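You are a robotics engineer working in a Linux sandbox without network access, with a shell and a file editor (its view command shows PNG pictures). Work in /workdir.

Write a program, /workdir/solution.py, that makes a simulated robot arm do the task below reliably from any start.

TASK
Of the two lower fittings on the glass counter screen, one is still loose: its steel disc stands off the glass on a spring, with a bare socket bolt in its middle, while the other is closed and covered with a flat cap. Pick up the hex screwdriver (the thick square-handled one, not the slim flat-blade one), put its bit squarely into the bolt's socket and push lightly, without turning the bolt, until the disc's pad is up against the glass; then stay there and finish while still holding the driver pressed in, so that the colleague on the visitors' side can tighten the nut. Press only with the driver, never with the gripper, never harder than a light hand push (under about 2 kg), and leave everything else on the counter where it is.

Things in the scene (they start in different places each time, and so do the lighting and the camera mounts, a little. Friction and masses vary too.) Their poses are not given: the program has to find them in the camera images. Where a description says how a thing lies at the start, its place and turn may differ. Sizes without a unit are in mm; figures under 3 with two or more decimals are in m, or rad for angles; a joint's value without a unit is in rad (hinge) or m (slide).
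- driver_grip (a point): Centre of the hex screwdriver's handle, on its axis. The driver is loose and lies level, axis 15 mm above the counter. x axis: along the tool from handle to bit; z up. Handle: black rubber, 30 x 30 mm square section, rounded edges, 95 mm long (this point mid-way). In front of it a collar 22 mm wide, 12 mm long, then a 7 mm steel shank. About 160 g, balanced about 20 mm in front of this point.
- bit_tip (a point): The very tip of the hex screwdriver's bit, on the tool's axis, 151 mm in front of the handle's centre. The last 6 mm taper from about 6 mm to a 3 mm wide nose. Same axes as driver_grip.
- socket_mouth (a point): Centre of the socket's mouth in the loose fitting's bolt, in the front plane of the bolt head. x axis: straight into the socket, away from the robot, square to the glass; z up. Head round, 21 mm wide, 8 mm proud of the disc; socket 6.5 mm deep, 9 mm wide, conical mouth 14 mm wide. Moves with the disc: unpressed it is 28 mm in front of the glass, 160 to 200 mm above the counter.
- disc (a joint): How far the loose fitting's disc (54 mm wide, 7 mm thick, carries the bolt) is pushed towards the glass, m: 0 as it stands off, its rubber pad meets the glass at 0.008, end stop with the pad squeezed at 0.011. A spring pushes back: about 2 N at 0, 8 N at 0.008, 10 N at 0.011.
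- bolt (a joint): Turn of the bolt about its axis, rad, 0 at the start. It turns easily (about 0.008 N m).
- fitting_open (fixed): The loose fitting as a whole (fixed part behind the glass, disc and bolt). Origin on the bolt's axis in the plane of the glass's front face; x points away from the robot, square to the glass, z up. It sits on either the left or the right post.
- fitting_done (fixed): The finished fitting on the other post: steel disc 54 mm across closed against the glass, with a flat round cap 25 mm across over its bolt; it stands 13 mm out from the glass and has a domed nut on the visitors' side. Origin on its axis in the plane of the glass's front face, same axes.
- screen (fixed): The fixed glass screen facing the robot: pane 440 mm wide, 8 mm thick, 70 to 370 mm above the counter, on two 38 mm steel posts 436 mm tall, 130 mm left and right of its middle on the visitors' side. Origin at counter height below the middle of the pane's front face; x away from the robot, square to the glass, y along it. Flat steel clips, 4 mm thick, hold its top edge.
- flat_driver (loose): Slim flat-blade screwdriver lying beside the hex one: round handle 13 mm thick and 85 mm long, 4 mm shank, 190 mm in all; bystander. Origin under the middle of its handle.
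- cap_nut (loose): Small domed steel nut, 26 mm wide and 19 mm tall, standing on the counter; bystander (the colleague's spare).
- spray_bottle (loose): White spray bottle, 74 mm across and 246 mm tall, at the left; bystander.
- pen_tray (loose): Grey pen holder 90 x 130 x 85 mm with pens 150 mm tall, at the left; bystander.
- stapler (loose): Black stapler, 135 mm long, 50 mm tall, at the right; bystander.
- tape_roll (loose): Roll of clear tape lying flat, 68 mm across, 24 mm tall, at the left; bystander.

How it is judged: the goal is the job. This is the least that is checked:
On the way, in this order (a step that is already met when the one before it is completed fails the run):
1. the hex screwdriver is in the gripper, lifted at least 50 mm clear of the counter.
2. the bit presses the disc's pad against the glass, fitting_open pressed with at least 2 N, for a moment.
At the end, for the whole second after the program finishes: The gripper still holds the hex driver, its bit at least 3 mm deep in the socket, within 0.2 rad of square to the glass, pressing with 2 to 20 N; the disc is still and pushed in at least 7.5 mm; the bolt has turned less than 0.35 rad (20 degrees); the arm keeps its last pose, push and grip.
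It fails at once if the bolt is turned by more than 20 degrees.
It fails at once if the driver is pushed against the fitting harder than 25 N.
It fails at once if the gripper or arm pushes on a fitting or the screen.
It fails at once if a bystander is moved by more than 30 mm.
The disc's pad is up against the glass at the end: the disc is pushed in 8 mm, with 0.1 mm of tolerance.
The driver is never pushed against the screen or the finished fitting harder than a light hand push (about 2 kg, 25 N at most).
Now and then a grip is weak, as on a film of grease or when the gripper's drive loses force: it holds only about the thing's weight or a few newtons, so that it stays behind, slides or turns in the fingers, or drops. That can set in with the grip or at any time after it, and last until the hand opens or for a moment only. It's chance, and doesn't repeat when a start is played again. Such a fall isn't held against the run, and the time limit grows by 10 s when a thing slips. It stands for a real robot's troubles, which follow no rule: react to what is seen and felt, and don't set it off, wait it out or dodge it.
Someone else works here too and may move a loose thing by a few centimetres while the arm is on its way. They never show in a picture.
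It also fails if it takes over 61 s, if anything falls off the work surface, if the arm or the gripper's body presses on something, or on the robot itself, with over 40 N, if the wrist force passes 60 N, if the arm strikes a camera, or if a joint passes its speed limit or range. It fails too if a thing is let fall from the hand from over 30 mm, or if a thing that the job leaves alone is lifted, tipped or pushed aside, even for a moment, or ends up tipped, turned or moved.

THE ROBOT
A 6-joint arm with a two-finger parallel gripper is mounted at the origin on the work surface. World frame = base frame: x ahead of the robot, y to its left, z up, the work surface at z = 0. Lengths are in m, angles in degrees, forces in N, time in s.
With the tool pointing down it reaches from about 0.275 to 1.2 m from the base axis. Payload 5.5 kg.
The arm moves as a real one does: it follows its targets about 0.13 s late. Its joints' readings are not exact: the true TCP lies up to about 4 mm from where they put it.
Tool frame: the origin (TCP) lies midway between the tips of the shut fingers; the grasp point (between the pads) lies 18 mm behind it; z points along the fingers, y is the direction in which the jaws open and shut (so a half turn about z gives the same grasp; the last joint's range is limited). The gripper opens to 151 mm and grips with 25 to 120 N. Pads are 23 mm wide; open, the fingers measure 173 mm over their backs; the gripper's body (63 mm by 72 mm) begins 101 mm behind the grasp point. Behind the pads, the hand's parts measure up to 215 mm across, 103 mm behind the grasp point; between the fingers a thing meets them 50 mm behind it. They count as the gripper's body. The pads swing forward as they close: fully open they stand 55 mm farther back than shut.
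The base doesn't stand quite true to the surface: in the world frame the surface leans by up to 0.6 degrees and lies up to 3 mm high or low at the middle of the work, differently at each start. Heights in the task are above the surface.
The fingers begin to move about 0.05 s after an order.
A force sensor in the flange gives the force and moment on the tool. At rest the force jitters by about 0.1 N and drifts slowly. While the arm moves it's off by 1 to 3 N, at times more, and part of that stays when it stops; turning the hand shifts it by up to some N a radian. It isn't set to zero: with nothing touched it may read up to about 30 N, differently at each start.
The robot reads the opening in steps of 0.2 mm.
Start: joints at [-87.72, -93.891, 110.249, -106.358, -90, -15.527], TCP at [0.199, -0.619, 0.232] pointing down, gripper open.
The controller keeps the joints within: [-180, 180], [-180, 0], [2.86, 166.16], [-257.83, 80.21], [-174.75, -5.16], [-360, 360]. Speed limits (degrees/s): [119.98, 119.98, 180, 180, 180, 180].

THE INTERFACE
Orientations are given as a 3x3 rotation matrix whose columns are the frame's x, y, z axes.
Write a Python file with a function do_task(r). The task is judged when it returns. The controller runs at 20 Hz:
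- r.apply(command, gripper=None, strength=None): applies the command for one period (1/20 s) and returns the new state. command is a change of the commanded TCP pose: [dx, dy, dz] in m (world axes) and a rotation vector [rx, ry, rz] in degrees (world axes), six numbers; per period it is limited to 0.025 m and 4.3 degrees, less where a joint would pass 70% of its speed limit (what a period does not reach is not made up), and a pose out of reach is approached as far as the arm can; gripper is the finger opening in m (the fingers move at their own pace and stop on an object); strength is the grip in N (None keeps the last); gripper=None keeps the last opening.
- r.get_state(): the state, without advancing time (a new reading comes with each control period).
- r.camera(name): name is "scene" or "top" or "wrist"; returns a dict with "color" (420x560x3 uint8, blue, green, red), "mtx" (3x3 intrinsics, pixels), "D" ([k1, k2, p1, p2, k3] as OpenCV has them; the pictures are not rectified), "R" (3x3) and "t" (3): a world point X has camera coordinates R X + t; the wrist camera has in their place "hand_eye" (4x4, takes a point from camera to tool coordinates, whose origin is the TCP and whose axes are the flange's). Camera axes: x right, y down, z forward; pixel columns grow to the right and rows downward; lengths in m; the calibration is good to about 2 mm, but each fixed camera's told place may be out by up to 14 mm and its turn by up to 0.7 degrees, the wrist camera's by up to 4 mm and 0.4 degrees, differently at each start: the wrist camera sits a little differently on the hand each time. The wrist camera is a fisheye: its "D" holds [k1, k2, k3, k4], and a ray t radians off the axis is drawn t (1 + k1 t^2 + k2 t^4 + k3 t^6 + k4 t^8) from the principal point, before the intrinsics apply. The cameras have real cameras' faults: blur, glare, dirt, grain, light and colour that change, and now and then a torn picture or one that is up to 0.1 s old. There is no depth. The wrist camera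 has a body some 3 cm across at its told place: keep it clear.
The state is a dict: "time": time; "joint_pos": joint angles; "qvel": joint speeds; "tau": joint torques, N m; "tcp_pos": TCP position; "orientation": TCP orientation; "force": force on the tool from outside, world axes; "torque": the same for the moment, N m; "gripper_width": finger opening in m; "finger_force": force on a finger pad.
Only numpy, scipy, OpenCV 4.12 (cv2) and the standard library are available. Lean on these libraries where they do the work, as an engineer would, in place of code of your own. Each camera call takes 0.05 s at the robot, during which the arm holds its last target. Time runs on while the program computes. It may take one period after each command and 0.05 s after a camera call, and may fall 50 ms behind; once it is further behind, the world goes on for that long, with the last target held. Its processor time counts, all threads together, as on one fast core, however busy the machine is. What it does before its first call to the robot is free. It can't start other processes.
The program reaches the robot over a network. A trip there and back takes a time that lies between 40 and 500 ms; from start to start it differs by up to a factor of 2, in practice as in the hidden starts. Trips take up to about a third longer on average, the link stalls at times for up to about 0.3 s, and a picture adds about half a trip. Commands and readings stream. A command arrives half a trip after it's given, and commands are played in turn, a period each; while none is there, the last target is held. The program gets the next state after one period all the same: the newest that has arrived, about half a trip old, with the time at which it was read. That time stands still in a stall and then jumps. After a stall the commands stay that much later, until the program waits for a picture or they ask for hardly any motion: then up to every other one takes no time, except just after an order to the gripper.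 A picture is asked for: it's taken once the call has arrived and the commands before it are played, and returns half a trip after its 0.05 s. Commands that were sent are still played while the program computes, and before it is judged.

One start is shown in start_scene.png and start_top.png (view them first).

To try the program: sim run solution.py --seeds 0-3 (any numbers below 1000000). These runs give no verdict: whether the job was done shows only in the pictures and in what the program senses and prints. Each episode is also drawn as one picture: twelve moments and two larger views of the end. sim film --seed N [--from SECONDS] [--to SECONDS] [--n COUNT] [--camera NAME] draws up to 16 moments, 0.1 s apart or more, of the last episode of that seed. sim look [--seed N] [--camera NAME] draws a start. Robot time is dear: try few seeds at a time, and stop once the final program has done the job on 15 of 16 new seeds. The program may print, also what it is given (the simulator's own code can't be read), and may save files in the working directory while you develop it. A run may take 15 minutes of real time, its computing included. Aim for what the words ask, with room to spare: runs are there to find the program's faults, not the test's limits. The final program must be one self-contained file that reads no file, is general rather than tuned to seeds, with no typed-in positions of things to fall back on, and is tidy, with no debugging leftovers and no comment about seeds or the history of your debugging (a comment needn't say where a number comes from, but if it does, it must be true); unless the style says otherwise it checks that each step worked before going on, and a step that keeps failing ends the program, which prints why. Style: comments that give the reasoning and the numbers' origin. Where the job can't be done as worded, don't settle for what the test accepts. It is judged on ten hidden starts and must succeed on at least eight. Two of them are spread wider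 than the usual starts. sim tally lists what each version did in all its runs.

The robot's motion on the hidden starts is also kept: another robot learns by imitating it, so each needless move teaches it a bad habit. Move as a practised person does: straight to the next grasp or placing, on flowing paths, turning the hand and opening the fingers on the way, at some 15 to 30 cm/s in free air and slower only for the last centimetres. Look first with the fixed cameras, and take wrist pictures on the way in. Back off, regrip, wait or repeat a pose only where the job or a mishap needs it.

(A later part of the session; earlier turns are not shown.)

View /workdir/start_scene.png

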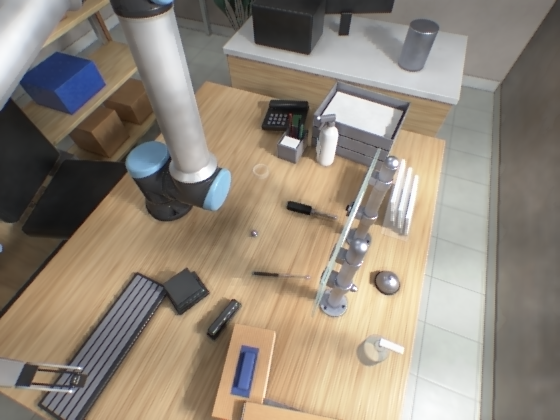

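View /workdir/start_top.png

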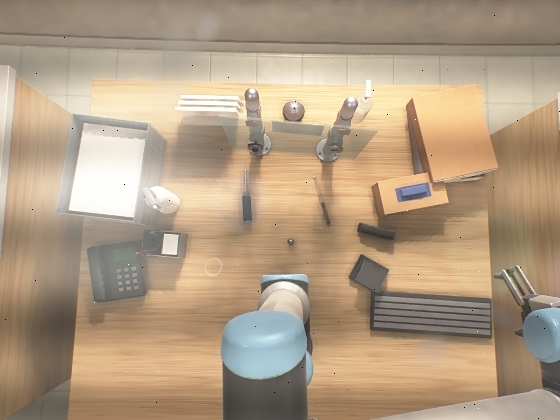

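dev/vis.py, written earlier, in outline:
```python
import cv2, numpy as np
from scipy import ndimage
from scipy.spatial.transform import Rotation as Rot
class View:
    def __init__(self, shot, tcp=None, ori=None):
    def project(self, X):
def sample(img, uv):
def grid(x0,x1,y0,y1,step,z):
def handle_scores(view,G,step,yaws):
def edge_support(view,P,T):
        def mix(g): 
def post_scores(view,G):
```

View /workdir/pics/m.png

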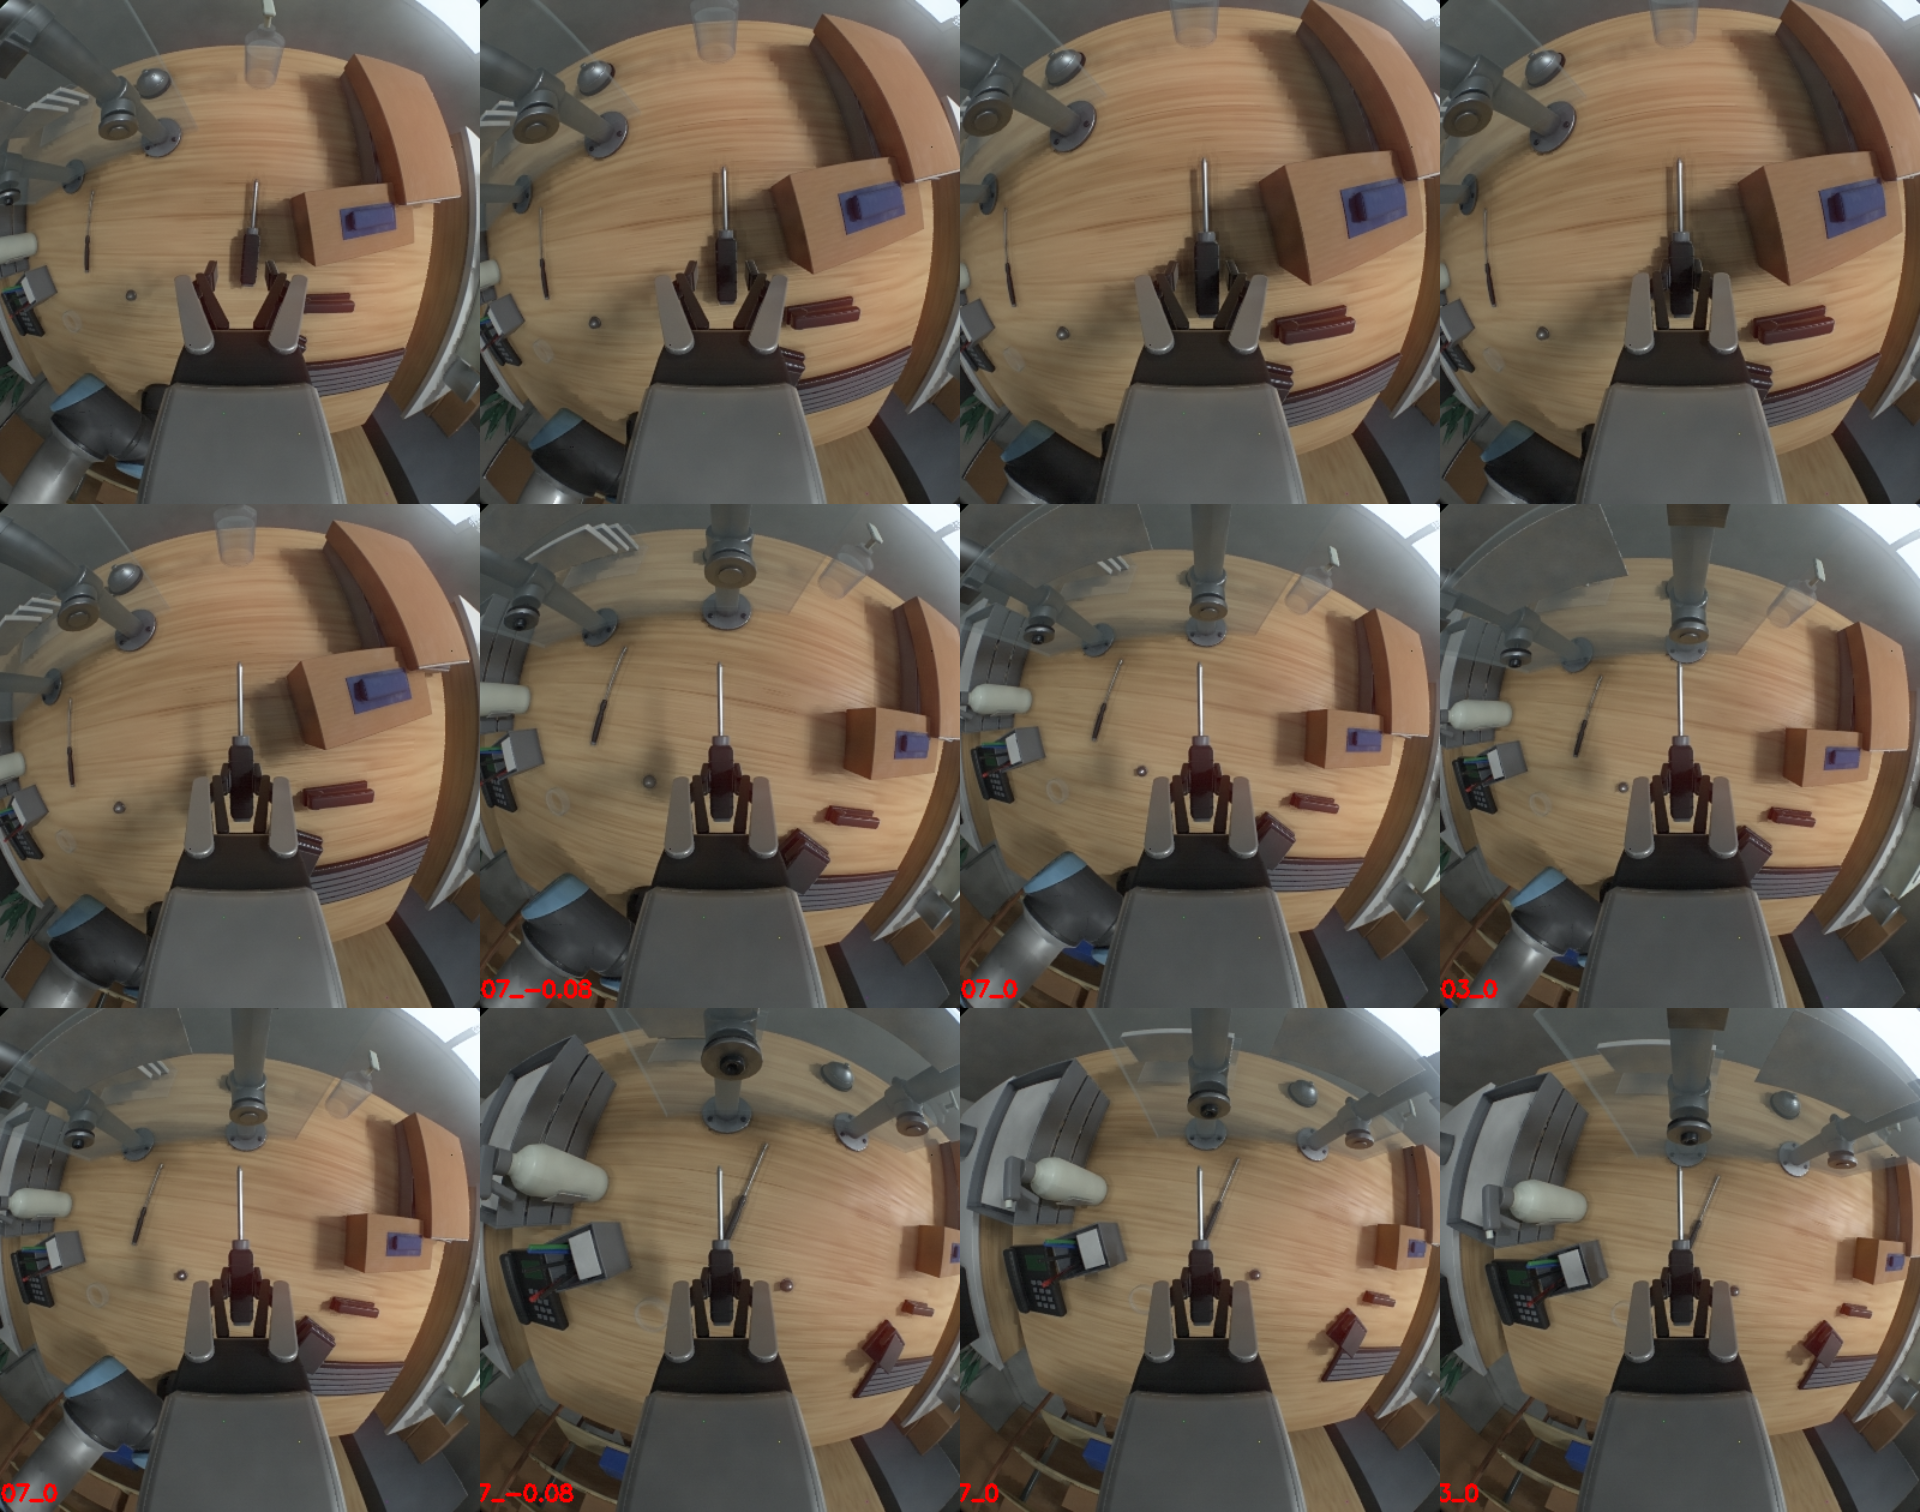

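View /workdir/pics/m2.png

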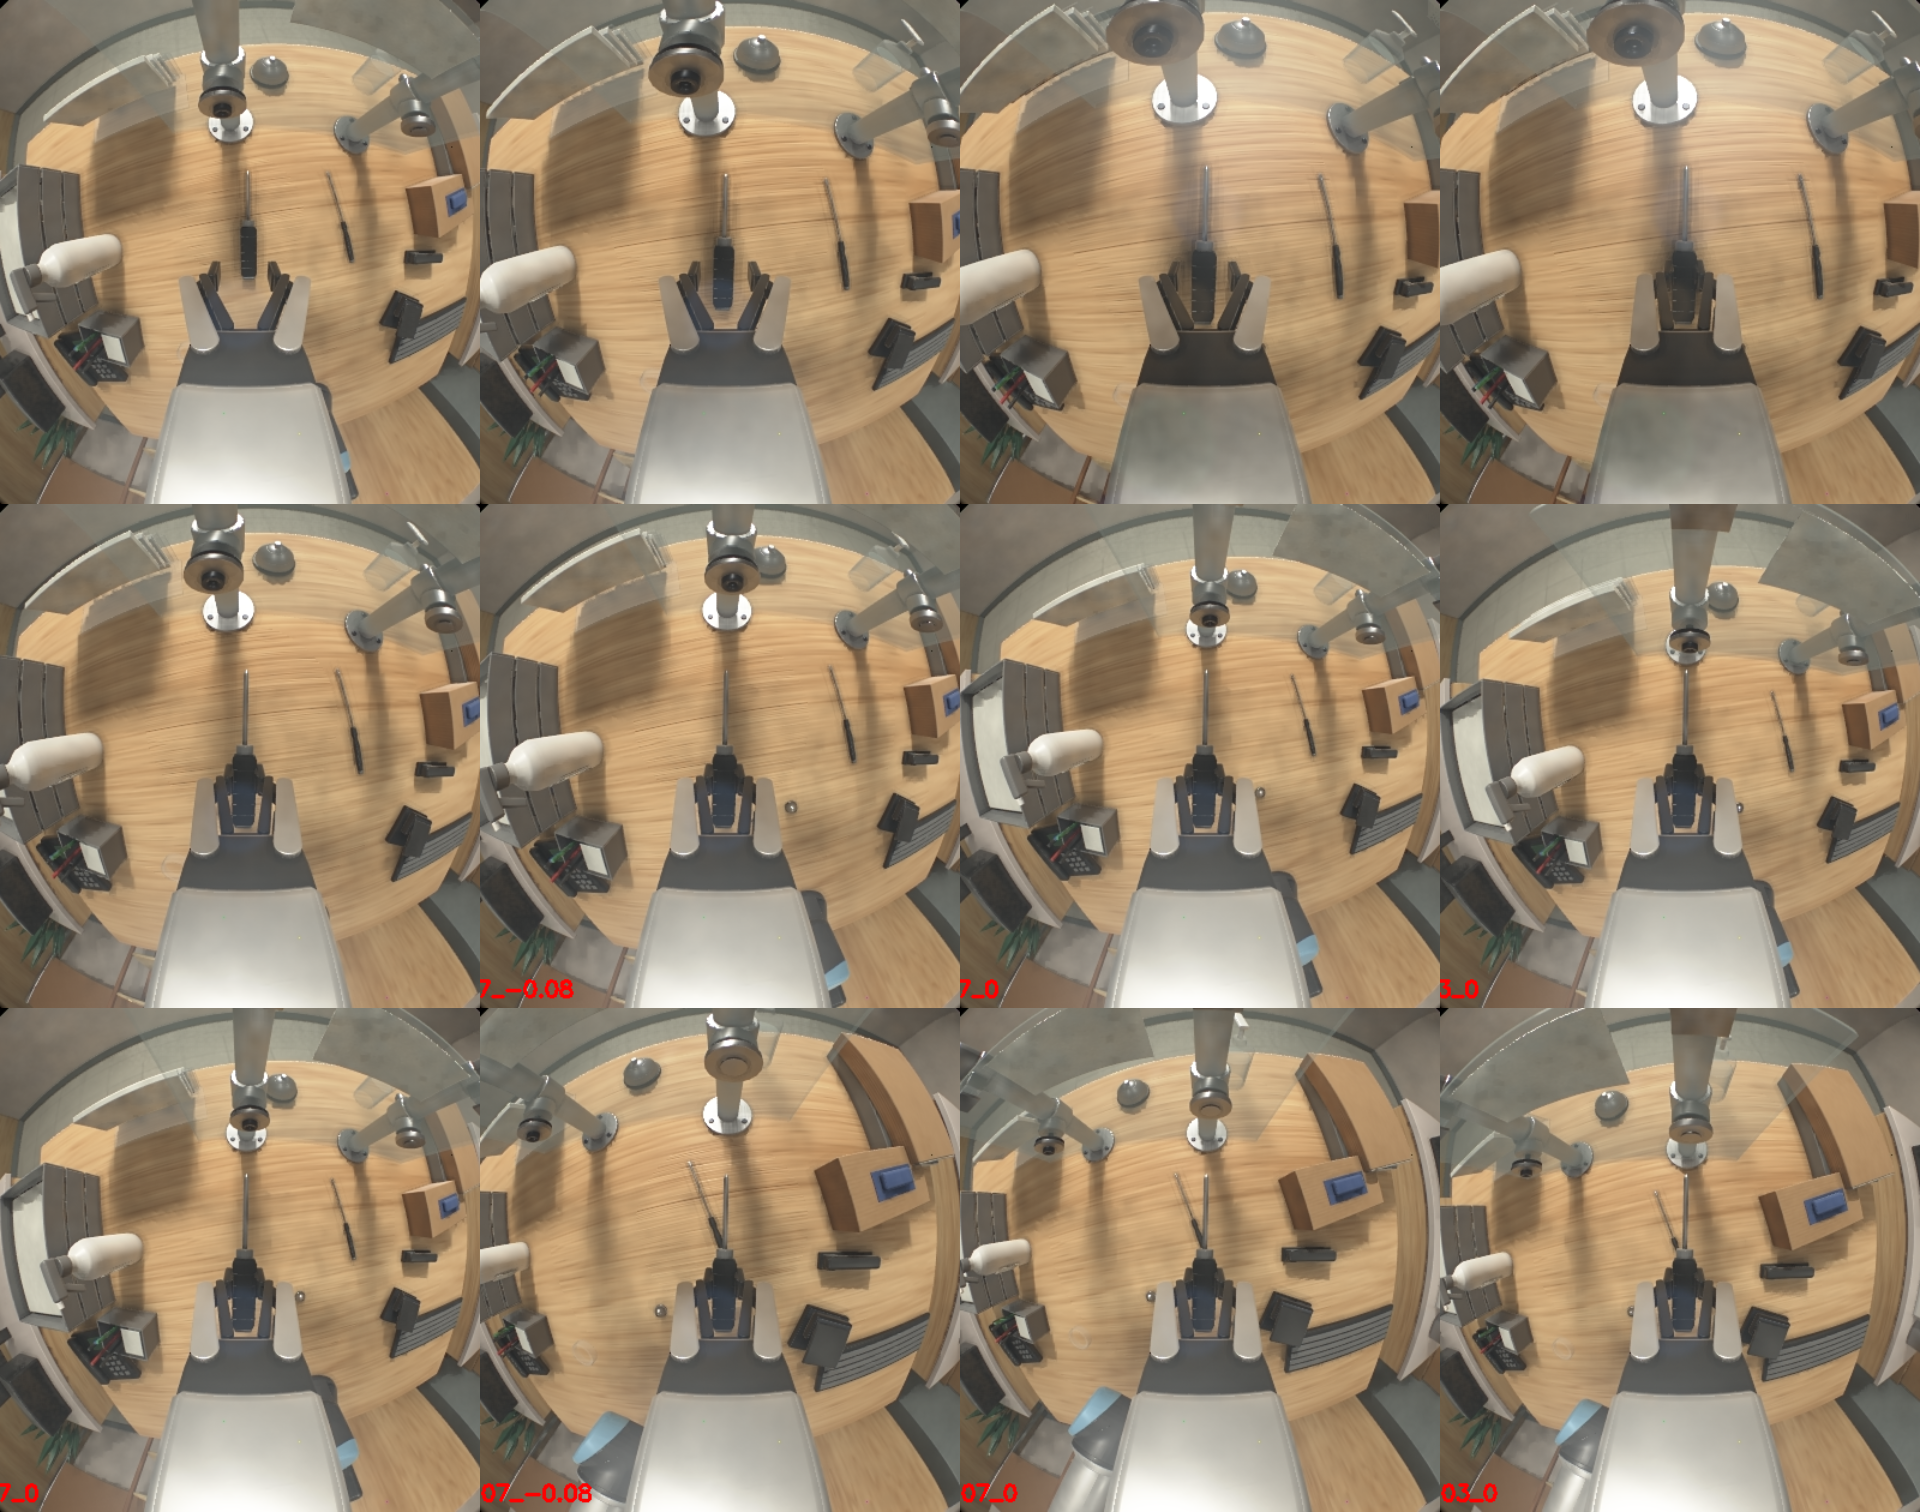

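```bash
cd /workdir; cat > dev/zoom.py <<'E'
import sys,pickle,cv2,numpy as np
rows=[];rows2=[]
for f in ('32816','33347','33603'):
    log,shots=pickle.load(open(f'data/p1_{f}.pkl','rb'))
    W=[s for s in shots if s[1]=='wrist']
    z=lambda im,k:cv2.resize(im,None,fx=k,fy=k,interpolation=cv2.INTER_CUBIC)
    r=[]
    for i,y in ((5,15),(6,50),(7,70),(9,15),(10,50),(11,70)): r.append(z(W[i][2]['color'][y:y+70,255:319],5))
    rows.append(np.hstack(r))
    rows2+= [z(W[i][2]['color'][125:280,258:308],4) for i in (0,1,3,4,7,11)]
cv2.imwrite('pics/m.png',np.vstack(rows));cv2.imwrite('pics/m2.png',np.vstack([np.hstack(rows2[:9]),np.hstack(rows2[9:])]))
E
python3 dev/zoom.py
```

View /workdir/pics/m.png

View /workdir/pics/m2.png

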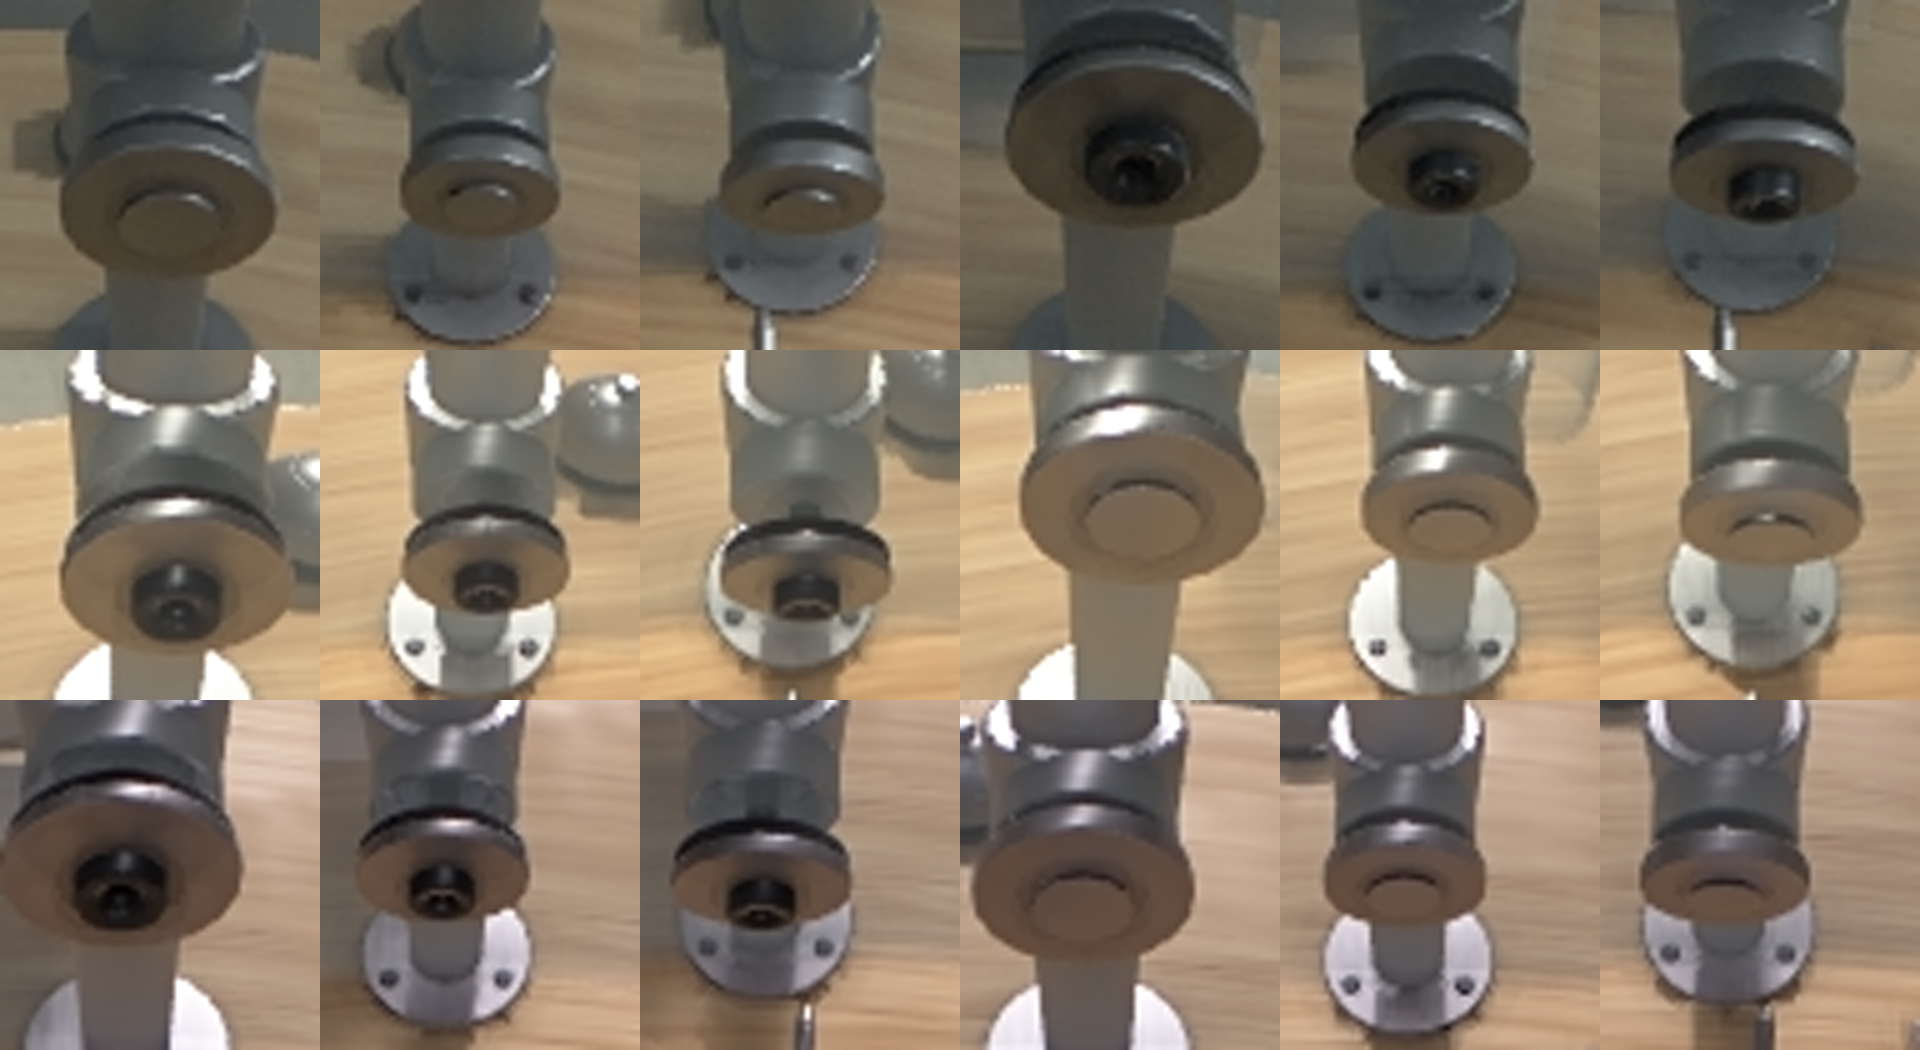

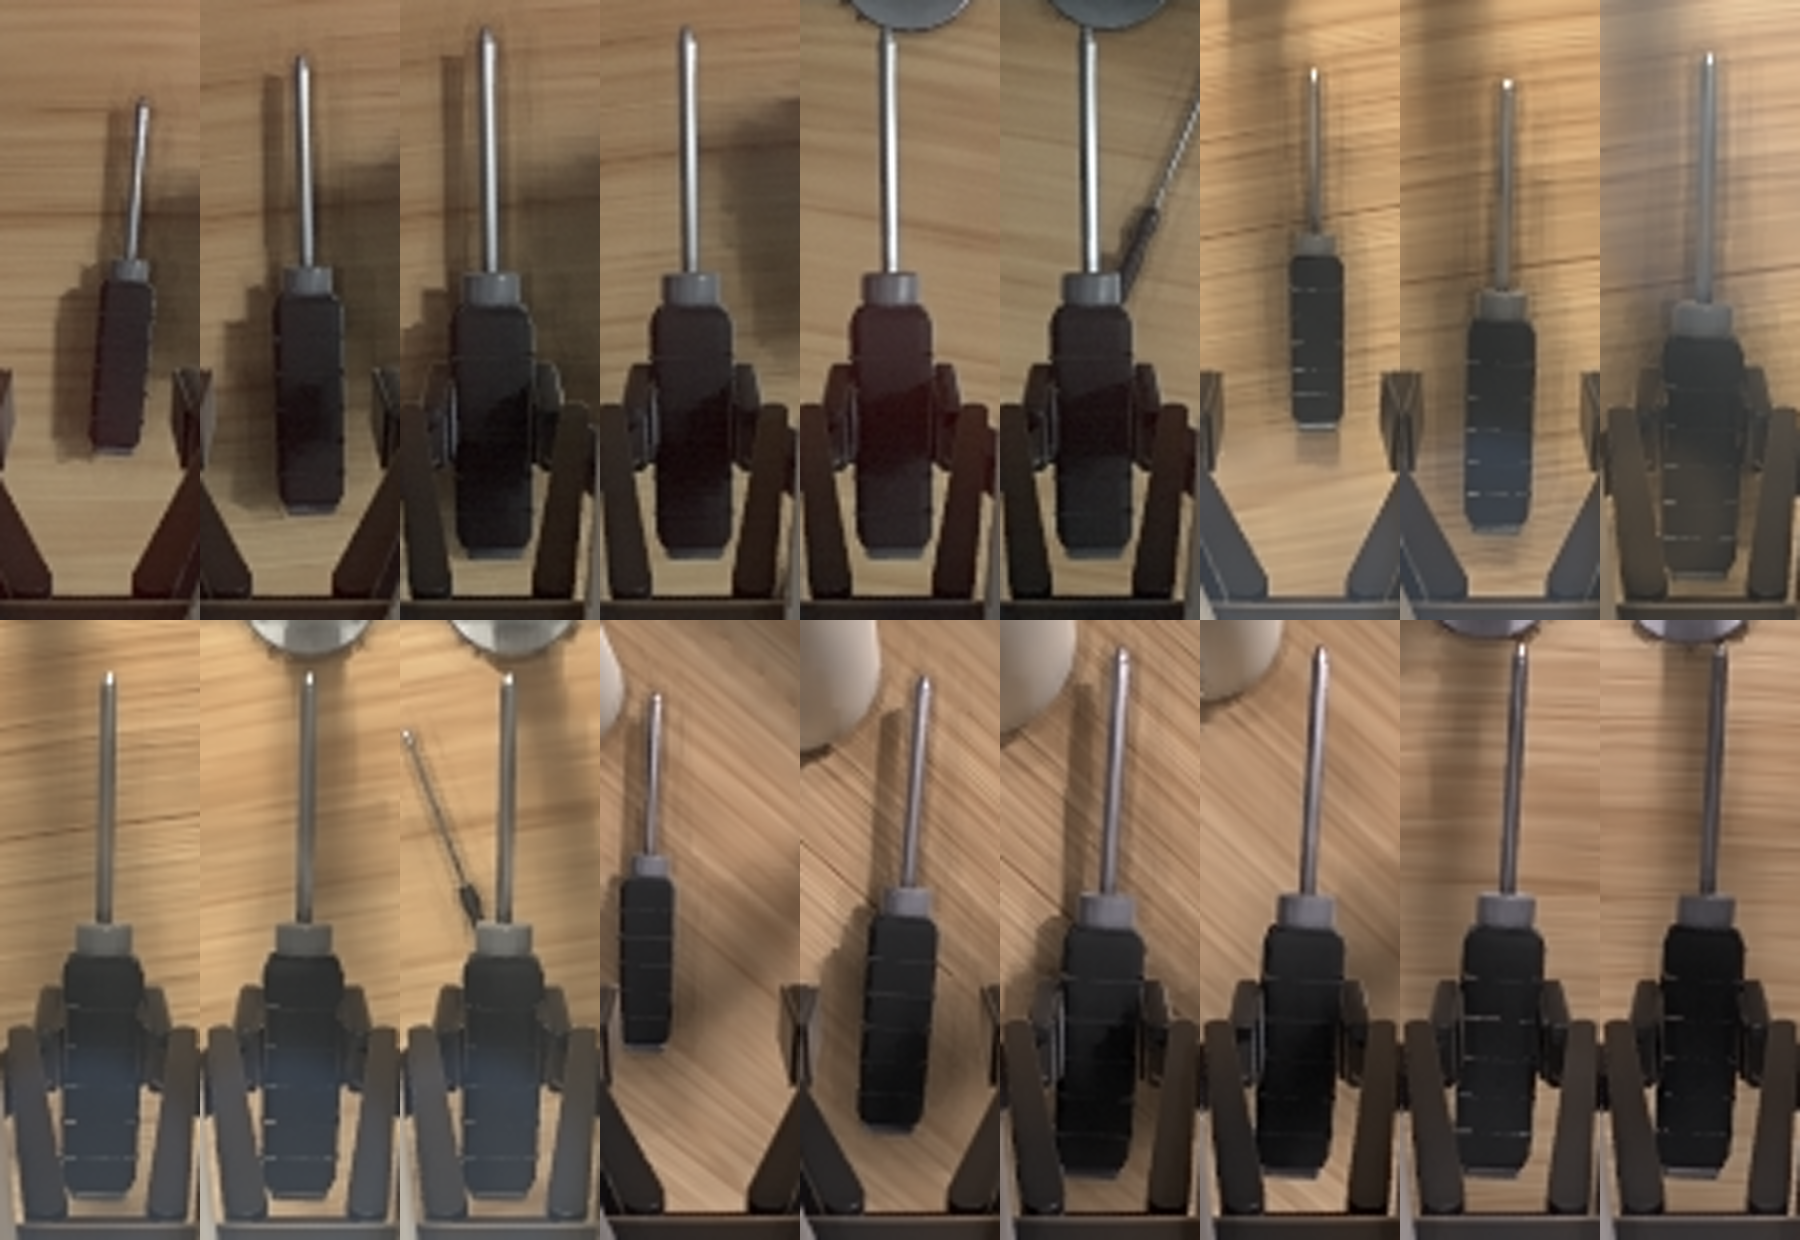

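```bash
cd /workdir; cat > dev/fit.py <<'E'
from vis import *
UP=np.array([0,0,1.])
def unit(v): return v/(np.linalg.norm(v,axis=-1,keepdims=True)+1e-12)
def turn(yaw,pitch=0.):
    c,s,cp,sp=np.cos(yaw),np.sin(yaw),np.cos(pitch),np.sin(pitch)
    return np.array([[c*cp,-s,c*sp],[s*cp,c,s*sp],[-sp,0,cp]])
def arc(x,r,mid,half,n,pol):
    a=mid+np.linspace(-half,half,n);o=np.stack([0*a,np.cos(a),np.sin(a)],1)
    P=r*o+[x,0,0];T=np.cross([1,0,0],o)
    return P,T,o,np.full(n,pol)
FD=dict(hr=.0105,hx=.008,h0=0.,dr=.027,dx=.008,dr2=.027,dx2=.015,pr=.026,px=.020)
def fitting_outline(eye,d=FD):
    near=np.arctan2(eye[2],eye[1]);far=near+np.pi
    return [arc(d['h0'],d['hr'],far,1.5,13,1),arc(d['hx'],d['hr'],near,1.5,13,1),arc(d['dx'],d['dr'],far,1.5,21,0),
            arc(d['dx2'],d['dr2'],near,1.,11,-1),arc(d['px'],d['pr'],near,1.,11,1)]
DD=dict(w=.015,rc=.005,rear=-.0475,front=.0475,col=.0595,tip=.151,sh=.0035,cr=.011,rz=.012)
def driver_outline(eye,d=DD,held=False):
    n=unit(np.cross([1,0,0],eye));e=unit(eye*[0,1,1]);X=np.array([1.,0,0]);out=[]
    def line(xs,off,o,pol): 
        k=len(xs);out.append((np.outer(xs,X)+off,np.tile(X,(k,1)),np.tile(o,(k,1)),np.full(k,pol)))
    def cross(x,ws,off,o,pol):
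        k=len(ws);out.append((x*X+np.outer(ws,n)+off,np.tile(n,(k,1)),np.tile(o,(k,1)),np.full(k,pol)))
    for s in(n,-n):
        line(np.array([-.036,-.03,-.024,-.018,.037,.041]) if held else np.linspace(-.038,.038,10),np.sign(s)*(d['w']-d['rc'])+d['rc']*s,s,1)
        line(np.linspace(.066,.14,12),d['sh']*s,s,0)
        line(np.array([.052,.055]),d['cr']*s,s,0)
    cross(d['rear'],np.linspace(-.007,.007,6),d['rz']*e,-X,1)
    cross(d['front'],np.linspace(-.007,.007,6),.010*e,X,1)
    cross(d['col'],np.array([-.008,-.0065,.0065,.008]),0*e,X,0)
    cross(d['tip'],np.linspace(-.0007,.0007,4),0*e,X,0)
    return out
def drawn(view,outline,pose):
    R=turn(*pose[3:5]);P,T,O,pol=map(np.concatenate,zip(*outline((view.eye-pose[:3])@R)))
    P=P@R.T+pose[:3];uv,t,o=view.project(np.stack([P,P+1e-3*T@R.T,P+1e-3*O@R.T]))
    n=unit(t-uv)[:,::-1]*[1,-1];n*=np.sign((n*(o-uv)).sum(1,keepdims=True)+1e-12)
    return uv,n,pol
def find_edges(view,uv,n,pol,reach):
    s=np.arange(-reach-1,reach+1.01,.25)
    prof=sample(view.fine,(uv[:,None]+s[:,None]*n[:,None]+.5)*4-.5-view.o) if 0 else samplec(view.img,uv[:,None]+s[:,None]*n[:,None])
    g=ndimage.gaussian_filter1d(prof,2,axis=1,order=1)*4
    lum=g.mean(2);mag=np.where(pol[:,None]==0,np.sqrt(lum**2+2*(g[...,2]-g[...,0])**2),np.maximum(pol[:,None]*lum,0))
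    peak=(mag[:,1:-1]>mag[:,:-2])&(mag[:,1:-1]>=mag[:,2:])
    sc=peak*np.sqrt(mag[:,1:-1])*np.exp(-.5*(s[1:-1]/reach*1.2)**2)
    k=sc.argmax(1)+1;i=np.arange(len(k));a,b,c=mag[i,k-1],mag[i,k],mag[i,k+1]
    off=s[k]+.125*(a-c)/np.minimum(a-2*b+c,-1e-6)
    inside=((uv>2)&(uv<np.array(view.img.shape[1::-1])-3)).all(1)
    w=(sc.max(1)>0)*inside*b**2/(b**2+4.**2)
    return np.where(w>0,off,0),w
def samplec(img,uv): return cv2.remap(img,uv.astype(np.float32),None,cv2.INTER_CUBIC,borderMode=cv2.BORDER_REPLICATE)
def fit(views,outline,pose,sigma,start=None,reaches=(4,3,2,1.5,1.5,1.5)):
    prior=np.array(pose,float);p=prior.copy() if start is None else np.array(start,float);W=np.diag(1/np.square(sigma))
    for reach in reaches:
        Js,es,ws=[],[],[]
        for v in views:
            uv,n,pol=drawn(v,outline,p);e,w=find_edges(v,uv,n,pol,reach)
            Js.append(np.stack([((drawn(v,outline,p+d)[0]-uv)*n).sum(1)/1e-5 for d in 1e-5*np.eye(5)],1));es.append(e);ws.append(w)
        J,e,w=map(np.concatenate,(Js,es,ws));dp=np.zeros(5)
        for _ in range(5):
            res=e-J@dp;k=w/(1+(res/(reach/3))**2)/.5**2
            H=J.T@(k[:,None]*J)+W;dp=np.linalg.solve(H,J.T@(k*e)+W@(prior-p))
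        p+=dp
    res=e-J@dp
    fit.res=res;fit.w=w;fit.sd=np.sqrt(np.diag(np.linalg.inv(H)))
    return p,(w*(abs(res)<.8)).reshape(len(views),-1).mean(1)
def head_scores(view,C,yaw):
    R=turn(yaw);a=np.linspace(0,2*np.pi,8,endpoint=False);o=np.stack([0*a,np.cos(a),np.sin(a)],1)
    g=view.log.mean(2);C=C[:,None]
    head=sample(g,view.project(C+np.vstack([.006*o[::2]+[.002,0,0],[[0,0,0]]])@R.T)).mean(1)
    ring=np.sort(sample(g,view.project(C+(.019*o+[.008,0,0])@R.T)),1)[:,1:5].mean(1)
    P,T,O,pol=map(np.concatenate,zip(*fitting_outline((view.eye-C.mean((0,1)))@R)))
    es=edge_support(view,C+P[::2]@R.T,T[::2]@R.T).mean(1)
    return np.clip(ring-head,-.3,.6),es
def overlay(v,outline,p,k=6,half=(32,32),c=None):
    uv,n,pol=drawn(v,outline,p);c=uv.mean(0).astype(int) if c is None else c
    im=cv2.resize(cv2.getRectSubPix(v.bgr,(2*half[0]+1,2*half[1]+1),tuple(map(float,c))),None,fx=k,fy=k,interpolation=cv2.INTER_CUBIC)
    for q in uv: cv2.circle(im,tuple(np.round(((q-c+half+.5)*k-.5)).astype(int)),1,(0,255,0),-1)
    return im
E
cat > dev/t2.py <<'E'
import sys,pickle,time;sys.path.insert(0,'dev')
from fit import *
np.set_printoptions(precision=2,suppress=True,linewidth=200)
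rows=[];DATA=[]
for f in ('32816','33347','33603'):
    log,shots=pickle.load(open(f'data/p1_{f}.pkl','rb'))
    p,yaw,q,b=shots[2][2]
    W=[View(s[2],s[3]['tcp_pos'],s[3]['orientation']) for s in shots if s[1]=='wrist']
    F=[View(s[2]) for s in shots[:2]]
    print(f,q,b)
    G2=grid(q[0]-.08,q[0]+.08,q[1]-.21,q[1]+.21,.003,0);y2=b+np.radians(np.arange(-10,11,1))
    for v in W[:2]+W[5:7]+W[9:11]:
        Q=pair_scores(post_scores(v,G2),.003,y2);k,i,j=np.unravel_index(Q.argmax(),Q.shape);print('  posts',G2[i,j]*1e3,np.degrees(y2[k]),Q.max())
    q,b=G2[i,j],y2[k]
    off=np.stack(np.meshgrid(np.arange(-.014,.015,.002),np.arange(-.014,.015,.002),np.arange(.152,.209,.002)),-1).reshape(-1,3)
    best={}
    for sd in(1,-1):
        C=q+(off+[-.071,sd*.13,0])@turn(b).T
        for name,vs in(('top',F[:1]),('p1',W[:1]),('p2',W[1:2]),('p12',W[:2]),('v1',W[5:6]),('v1b',W[9:10])):
            hs=np.mean([head_scores(v,C,b) for v in vs],0);S=hs[0]+hs[1];k=S.argmax();print('  ',sd,name,C[k]*1e3,hs[:,k])
            if name=='p12':best[sd]=(S.max(),C[k])
    sd=max(best,key=lambda s:best[s][0]);i0=9 if f=='32816' else 5
    row=[]
    for vs in(W[i0:i0+3],W[i0:i0+3:2],W[i0:i0+2],W[i0:i0+1],W[i0+2:i0+3],W[:2]):
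        t=time.time();p,ql=fit(vs,fitting_outline,[*best[sd][1],b,0],[.01,.01,.01,.03,.01]);print('  fit',p*1e3,ql,fit.sd*1e3,time.time()-t)
        if len(vs)==3: row+=[overlay(v,fitting_outline,p) for v in vs];DATA.append((vs,p))
    row+=[overlay(v,fitting_outline,p) for v in vs]
    rows.append(np.hstack(row))
cv2.imwrite('pics/m.png',np.vstack(rows))
E
python3 dev/t2.py
```

View /workdir/pics/m.png

```text
32816 [0.7  0.08 0.  ] 0.17453292519943295
  posts [696.  71.   0.] 9.0 0.4498576
  posts [696.  71.   0.] 10.0 0.23015176
  posts [696.  71.   0.] 10.0 0.33801764
  posts [696.  71.   0.] 10.0 0.30069643
  posts [696.  74.   0.] 10.0 0.32982814
  posts [696.  71.   0.] 12.0 0.3044858
   1 top [583.75 190.27 152.  ] [0.01 0.32]
   1 p1 [601.77 192.05 188.  ] [0.28 0.39]
   1 p2 [601.77 192.05 188.  ] [0.31 0.41]
   1 p12 [601.77 192.05 188.  ] [0.29 0.4 ]
   1 v1 [604.44 198.75 186.  ] [0.32 0.54]
   1 v1b [612.8  188.26 182.  ] [0.58 0.64]
   -1 top [647.17 -60.01 190.  ] [0.17 0.05]
   -1 p1 [655.12 -68.55 162.  ] [-0.05  0.49]
   -1 p2 [657.08 -68.13 160.  ] [-0.05  0.53]
   -1 p12 [657.08 -68.13 160.  ] [-0.05  0.51]
   -1 v1 [660.57 -65.35 152.  ] [-0.05  0.44]
   -1 v1b [644.75 -87.11 176.  ] [0.16 0.2 ]
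  fit [602.75 188.17 190.74 184.24 -26.36] [0.69 0.73 0.8 ] [0.27 0.15 0.35 8.13 5.34] 0.028165817260742188
  fit [602.69 188.12 191.08 186.93 -20.92] [0.67 0.77] [0.28 0.17 0.36 9.56 6.07] 0.018053770065307617
  fit [603.76 188.4  189.92 183.37 -18.32] [0.7 0.7] [ 0.46  0.19  0.49 10.62  6.9 ] 0.017676115036010742
  fit [606.53 188.92 187.73 173.37  -2.87] [0.74] [ 0.76  0.23  0.69 13.3   8.44] 0.009140491485595703
  fit [605.31 188.31 185.64 184.63  -0.36] [0.82] [ 0.82  0.26  1.56 11.49  8.07] 0.009214639663696289
  fit [601.9  193.   189.09 131.83   2.34] [0.74 0.78] [0.45 2.61 0.91 8.89 7.32] 0.017739534378051758
33347 [ 0.74 -0.04  0.  ] -0.17453292519943295
  posts [730. -54.   0.] -10.0 0.2667775
  posts [730. -54.   0.] -10.0 0.31381112
  posts [730. -54.   0.] -10.0 0.30966866
  posts [748. -57.   0.] -19.0 0.2570867
  posts [730. -54.   0.] -9.0 0.34854275
  posts [730. -54.   0.] -9.0 0.3099088
   1 top [695.6   93.19 162.  ] [0.6  0.53]
   1 p1 [684.79  88.83 158.  ] [0.48 0.7 ]
   1 p2 [678.55  87.79 166.  ] [0.42 0.66]
   1 p12 [680.52  87.48 164.  ] [0.44 0.67]
   1 v1 [680.52  87.48 164.  ] [0.44 0.63]
   1 v1b [686.04  96.73 158.  ] [0.4  0.64]
   -1 top [ 645.68 -158.09  152.  ] [0.04 0.28]
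   -1 p1 [ 639.75 -157.15  194.  ] [0.04 0.43]
   -1 p2 [ 641.41 -159.44  192.  ] [-0.01  0.5 ]
   -1 p12 [ 641.41 -159.44  192.  ] [0.01 0.46]
   -1 v1 [ 649.32 -160.69  178.  ] [0.28 0.17]
   -1 v1b [ 649.41 -172.86  178.  ] [-0.03  0.43]
  fit [ 678.58   87.84  166.04 -166.99  -25.82] [0.83 0.9  0.84] [0.25 0.15 0.37 7.68 4.99] 0.027321815490722656
  fit [ 678.49   88.    166.21 -165.19  -20.57] [0.85 0.84] [0.27 0.17 0.38 9.13 5.73] 0.017943620681762695
  fit [ 679.47   87.63  165.11 -168.27  -17.1 ] [0.86 0.9 ] [0.42 0.18 0.53 9.83 6.29] 0.01764988899230957
  fit [ 681.05   87.45  163.71 -168.47   -1.9 ] [0.84] [ 0.74  0.25  0.8  12.74  8.25] 0.009203195571899414
  fit [ 681.23   87.08  159.22 -170.47    0.67] [0.93] [ 0.84  0.34  1.93 11.25  8.22] 0.00931096076965332
  fit [ 679.39   88.7   164.99 -177.64  -20.6 ] [0.9  0.84] [0.34 0.13 0.39 7.68 5.7 ] 0.017867326736450195
33603 [0.68 0.04 0.  ] 0.03490658503988659
  posts [682.  38.   0.] 1.0 0.42560524
  posts [682.  38.   0.] 1.0 0.33496898
  posts [682.  38.   0.] 1.0 0.3095825
  posts [676.  41.   0.] 0.0 0.22114655
  posts [679.  38.   0.] 2.0 0.29389742
  posts [676.  38.   0.] 2.0 0.20847347
   1 top [606.5  165.65 162.  ] [0.6  0.36]
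   1 p1 [600.44 167.44 178.  ] [0.59 0.66]
   1 p2 [602.51 165.51 178.  ] [0.6  0.72]
   1 p12 [600.44 167.44 180.  ] [0.58 0.68]
   1 v1 [604.43 167.58 176.  ] [0.6  0.68]
   1 v1b [606.01 179.64 172.  ] [0.6  0.54]
   -1 top [605.23 -84.54 156.  ] [0.16 0.28]
   -1 p1 [623.08 -79.92 158.  ] [0.26 0.18]
   -1 p2 [623.43 -89.91 158.  ] [0.23 0.19]
   -1 p12 [623.43 -89.91 158.  ] [0.19 0.21]
   -1 v1 [613.23 -84.27 170.  ] [-0.02  0.43]
   -1 v1b [623.57 -93.91 156.  ] [-0.06  0.45]
  fit [601.03 166.99 178.75  30.49 -37.95] [0.84 0.87 0.89] [0.25 0.14 0.33 7.87 5.27] 0.028965473175048828
  fit [600.96 166.88 178.94  32.79 -31.08] [0.82 0.91] [0.27 0.16 0.34 9.49 6.04] 0.01867055892944336
  fit [601.98 166.93 177.98  32.32 -28.81] [0.85 0.86] [ 0.43  0.16  0.46 10.38  6.79] 0.01853036880493164
  fit [604.24 166.95 176.33  25.77  -8.63] [0.86] [ 0.77  0.2   0.71 13.36  8.45] 0.009685277938842773
  fit [604.67 167.52 171.1   29.43  -2.14] [0.92] [ 0.87  0.24  1.7  11.25  8.13] 0.009741783142089844
  fit [600.45 166.66 179.33  57.62 -22.92] [0.89 0.83] [0.26 0.27 0.32 5.92 5.54] 0.018457651138305664
```

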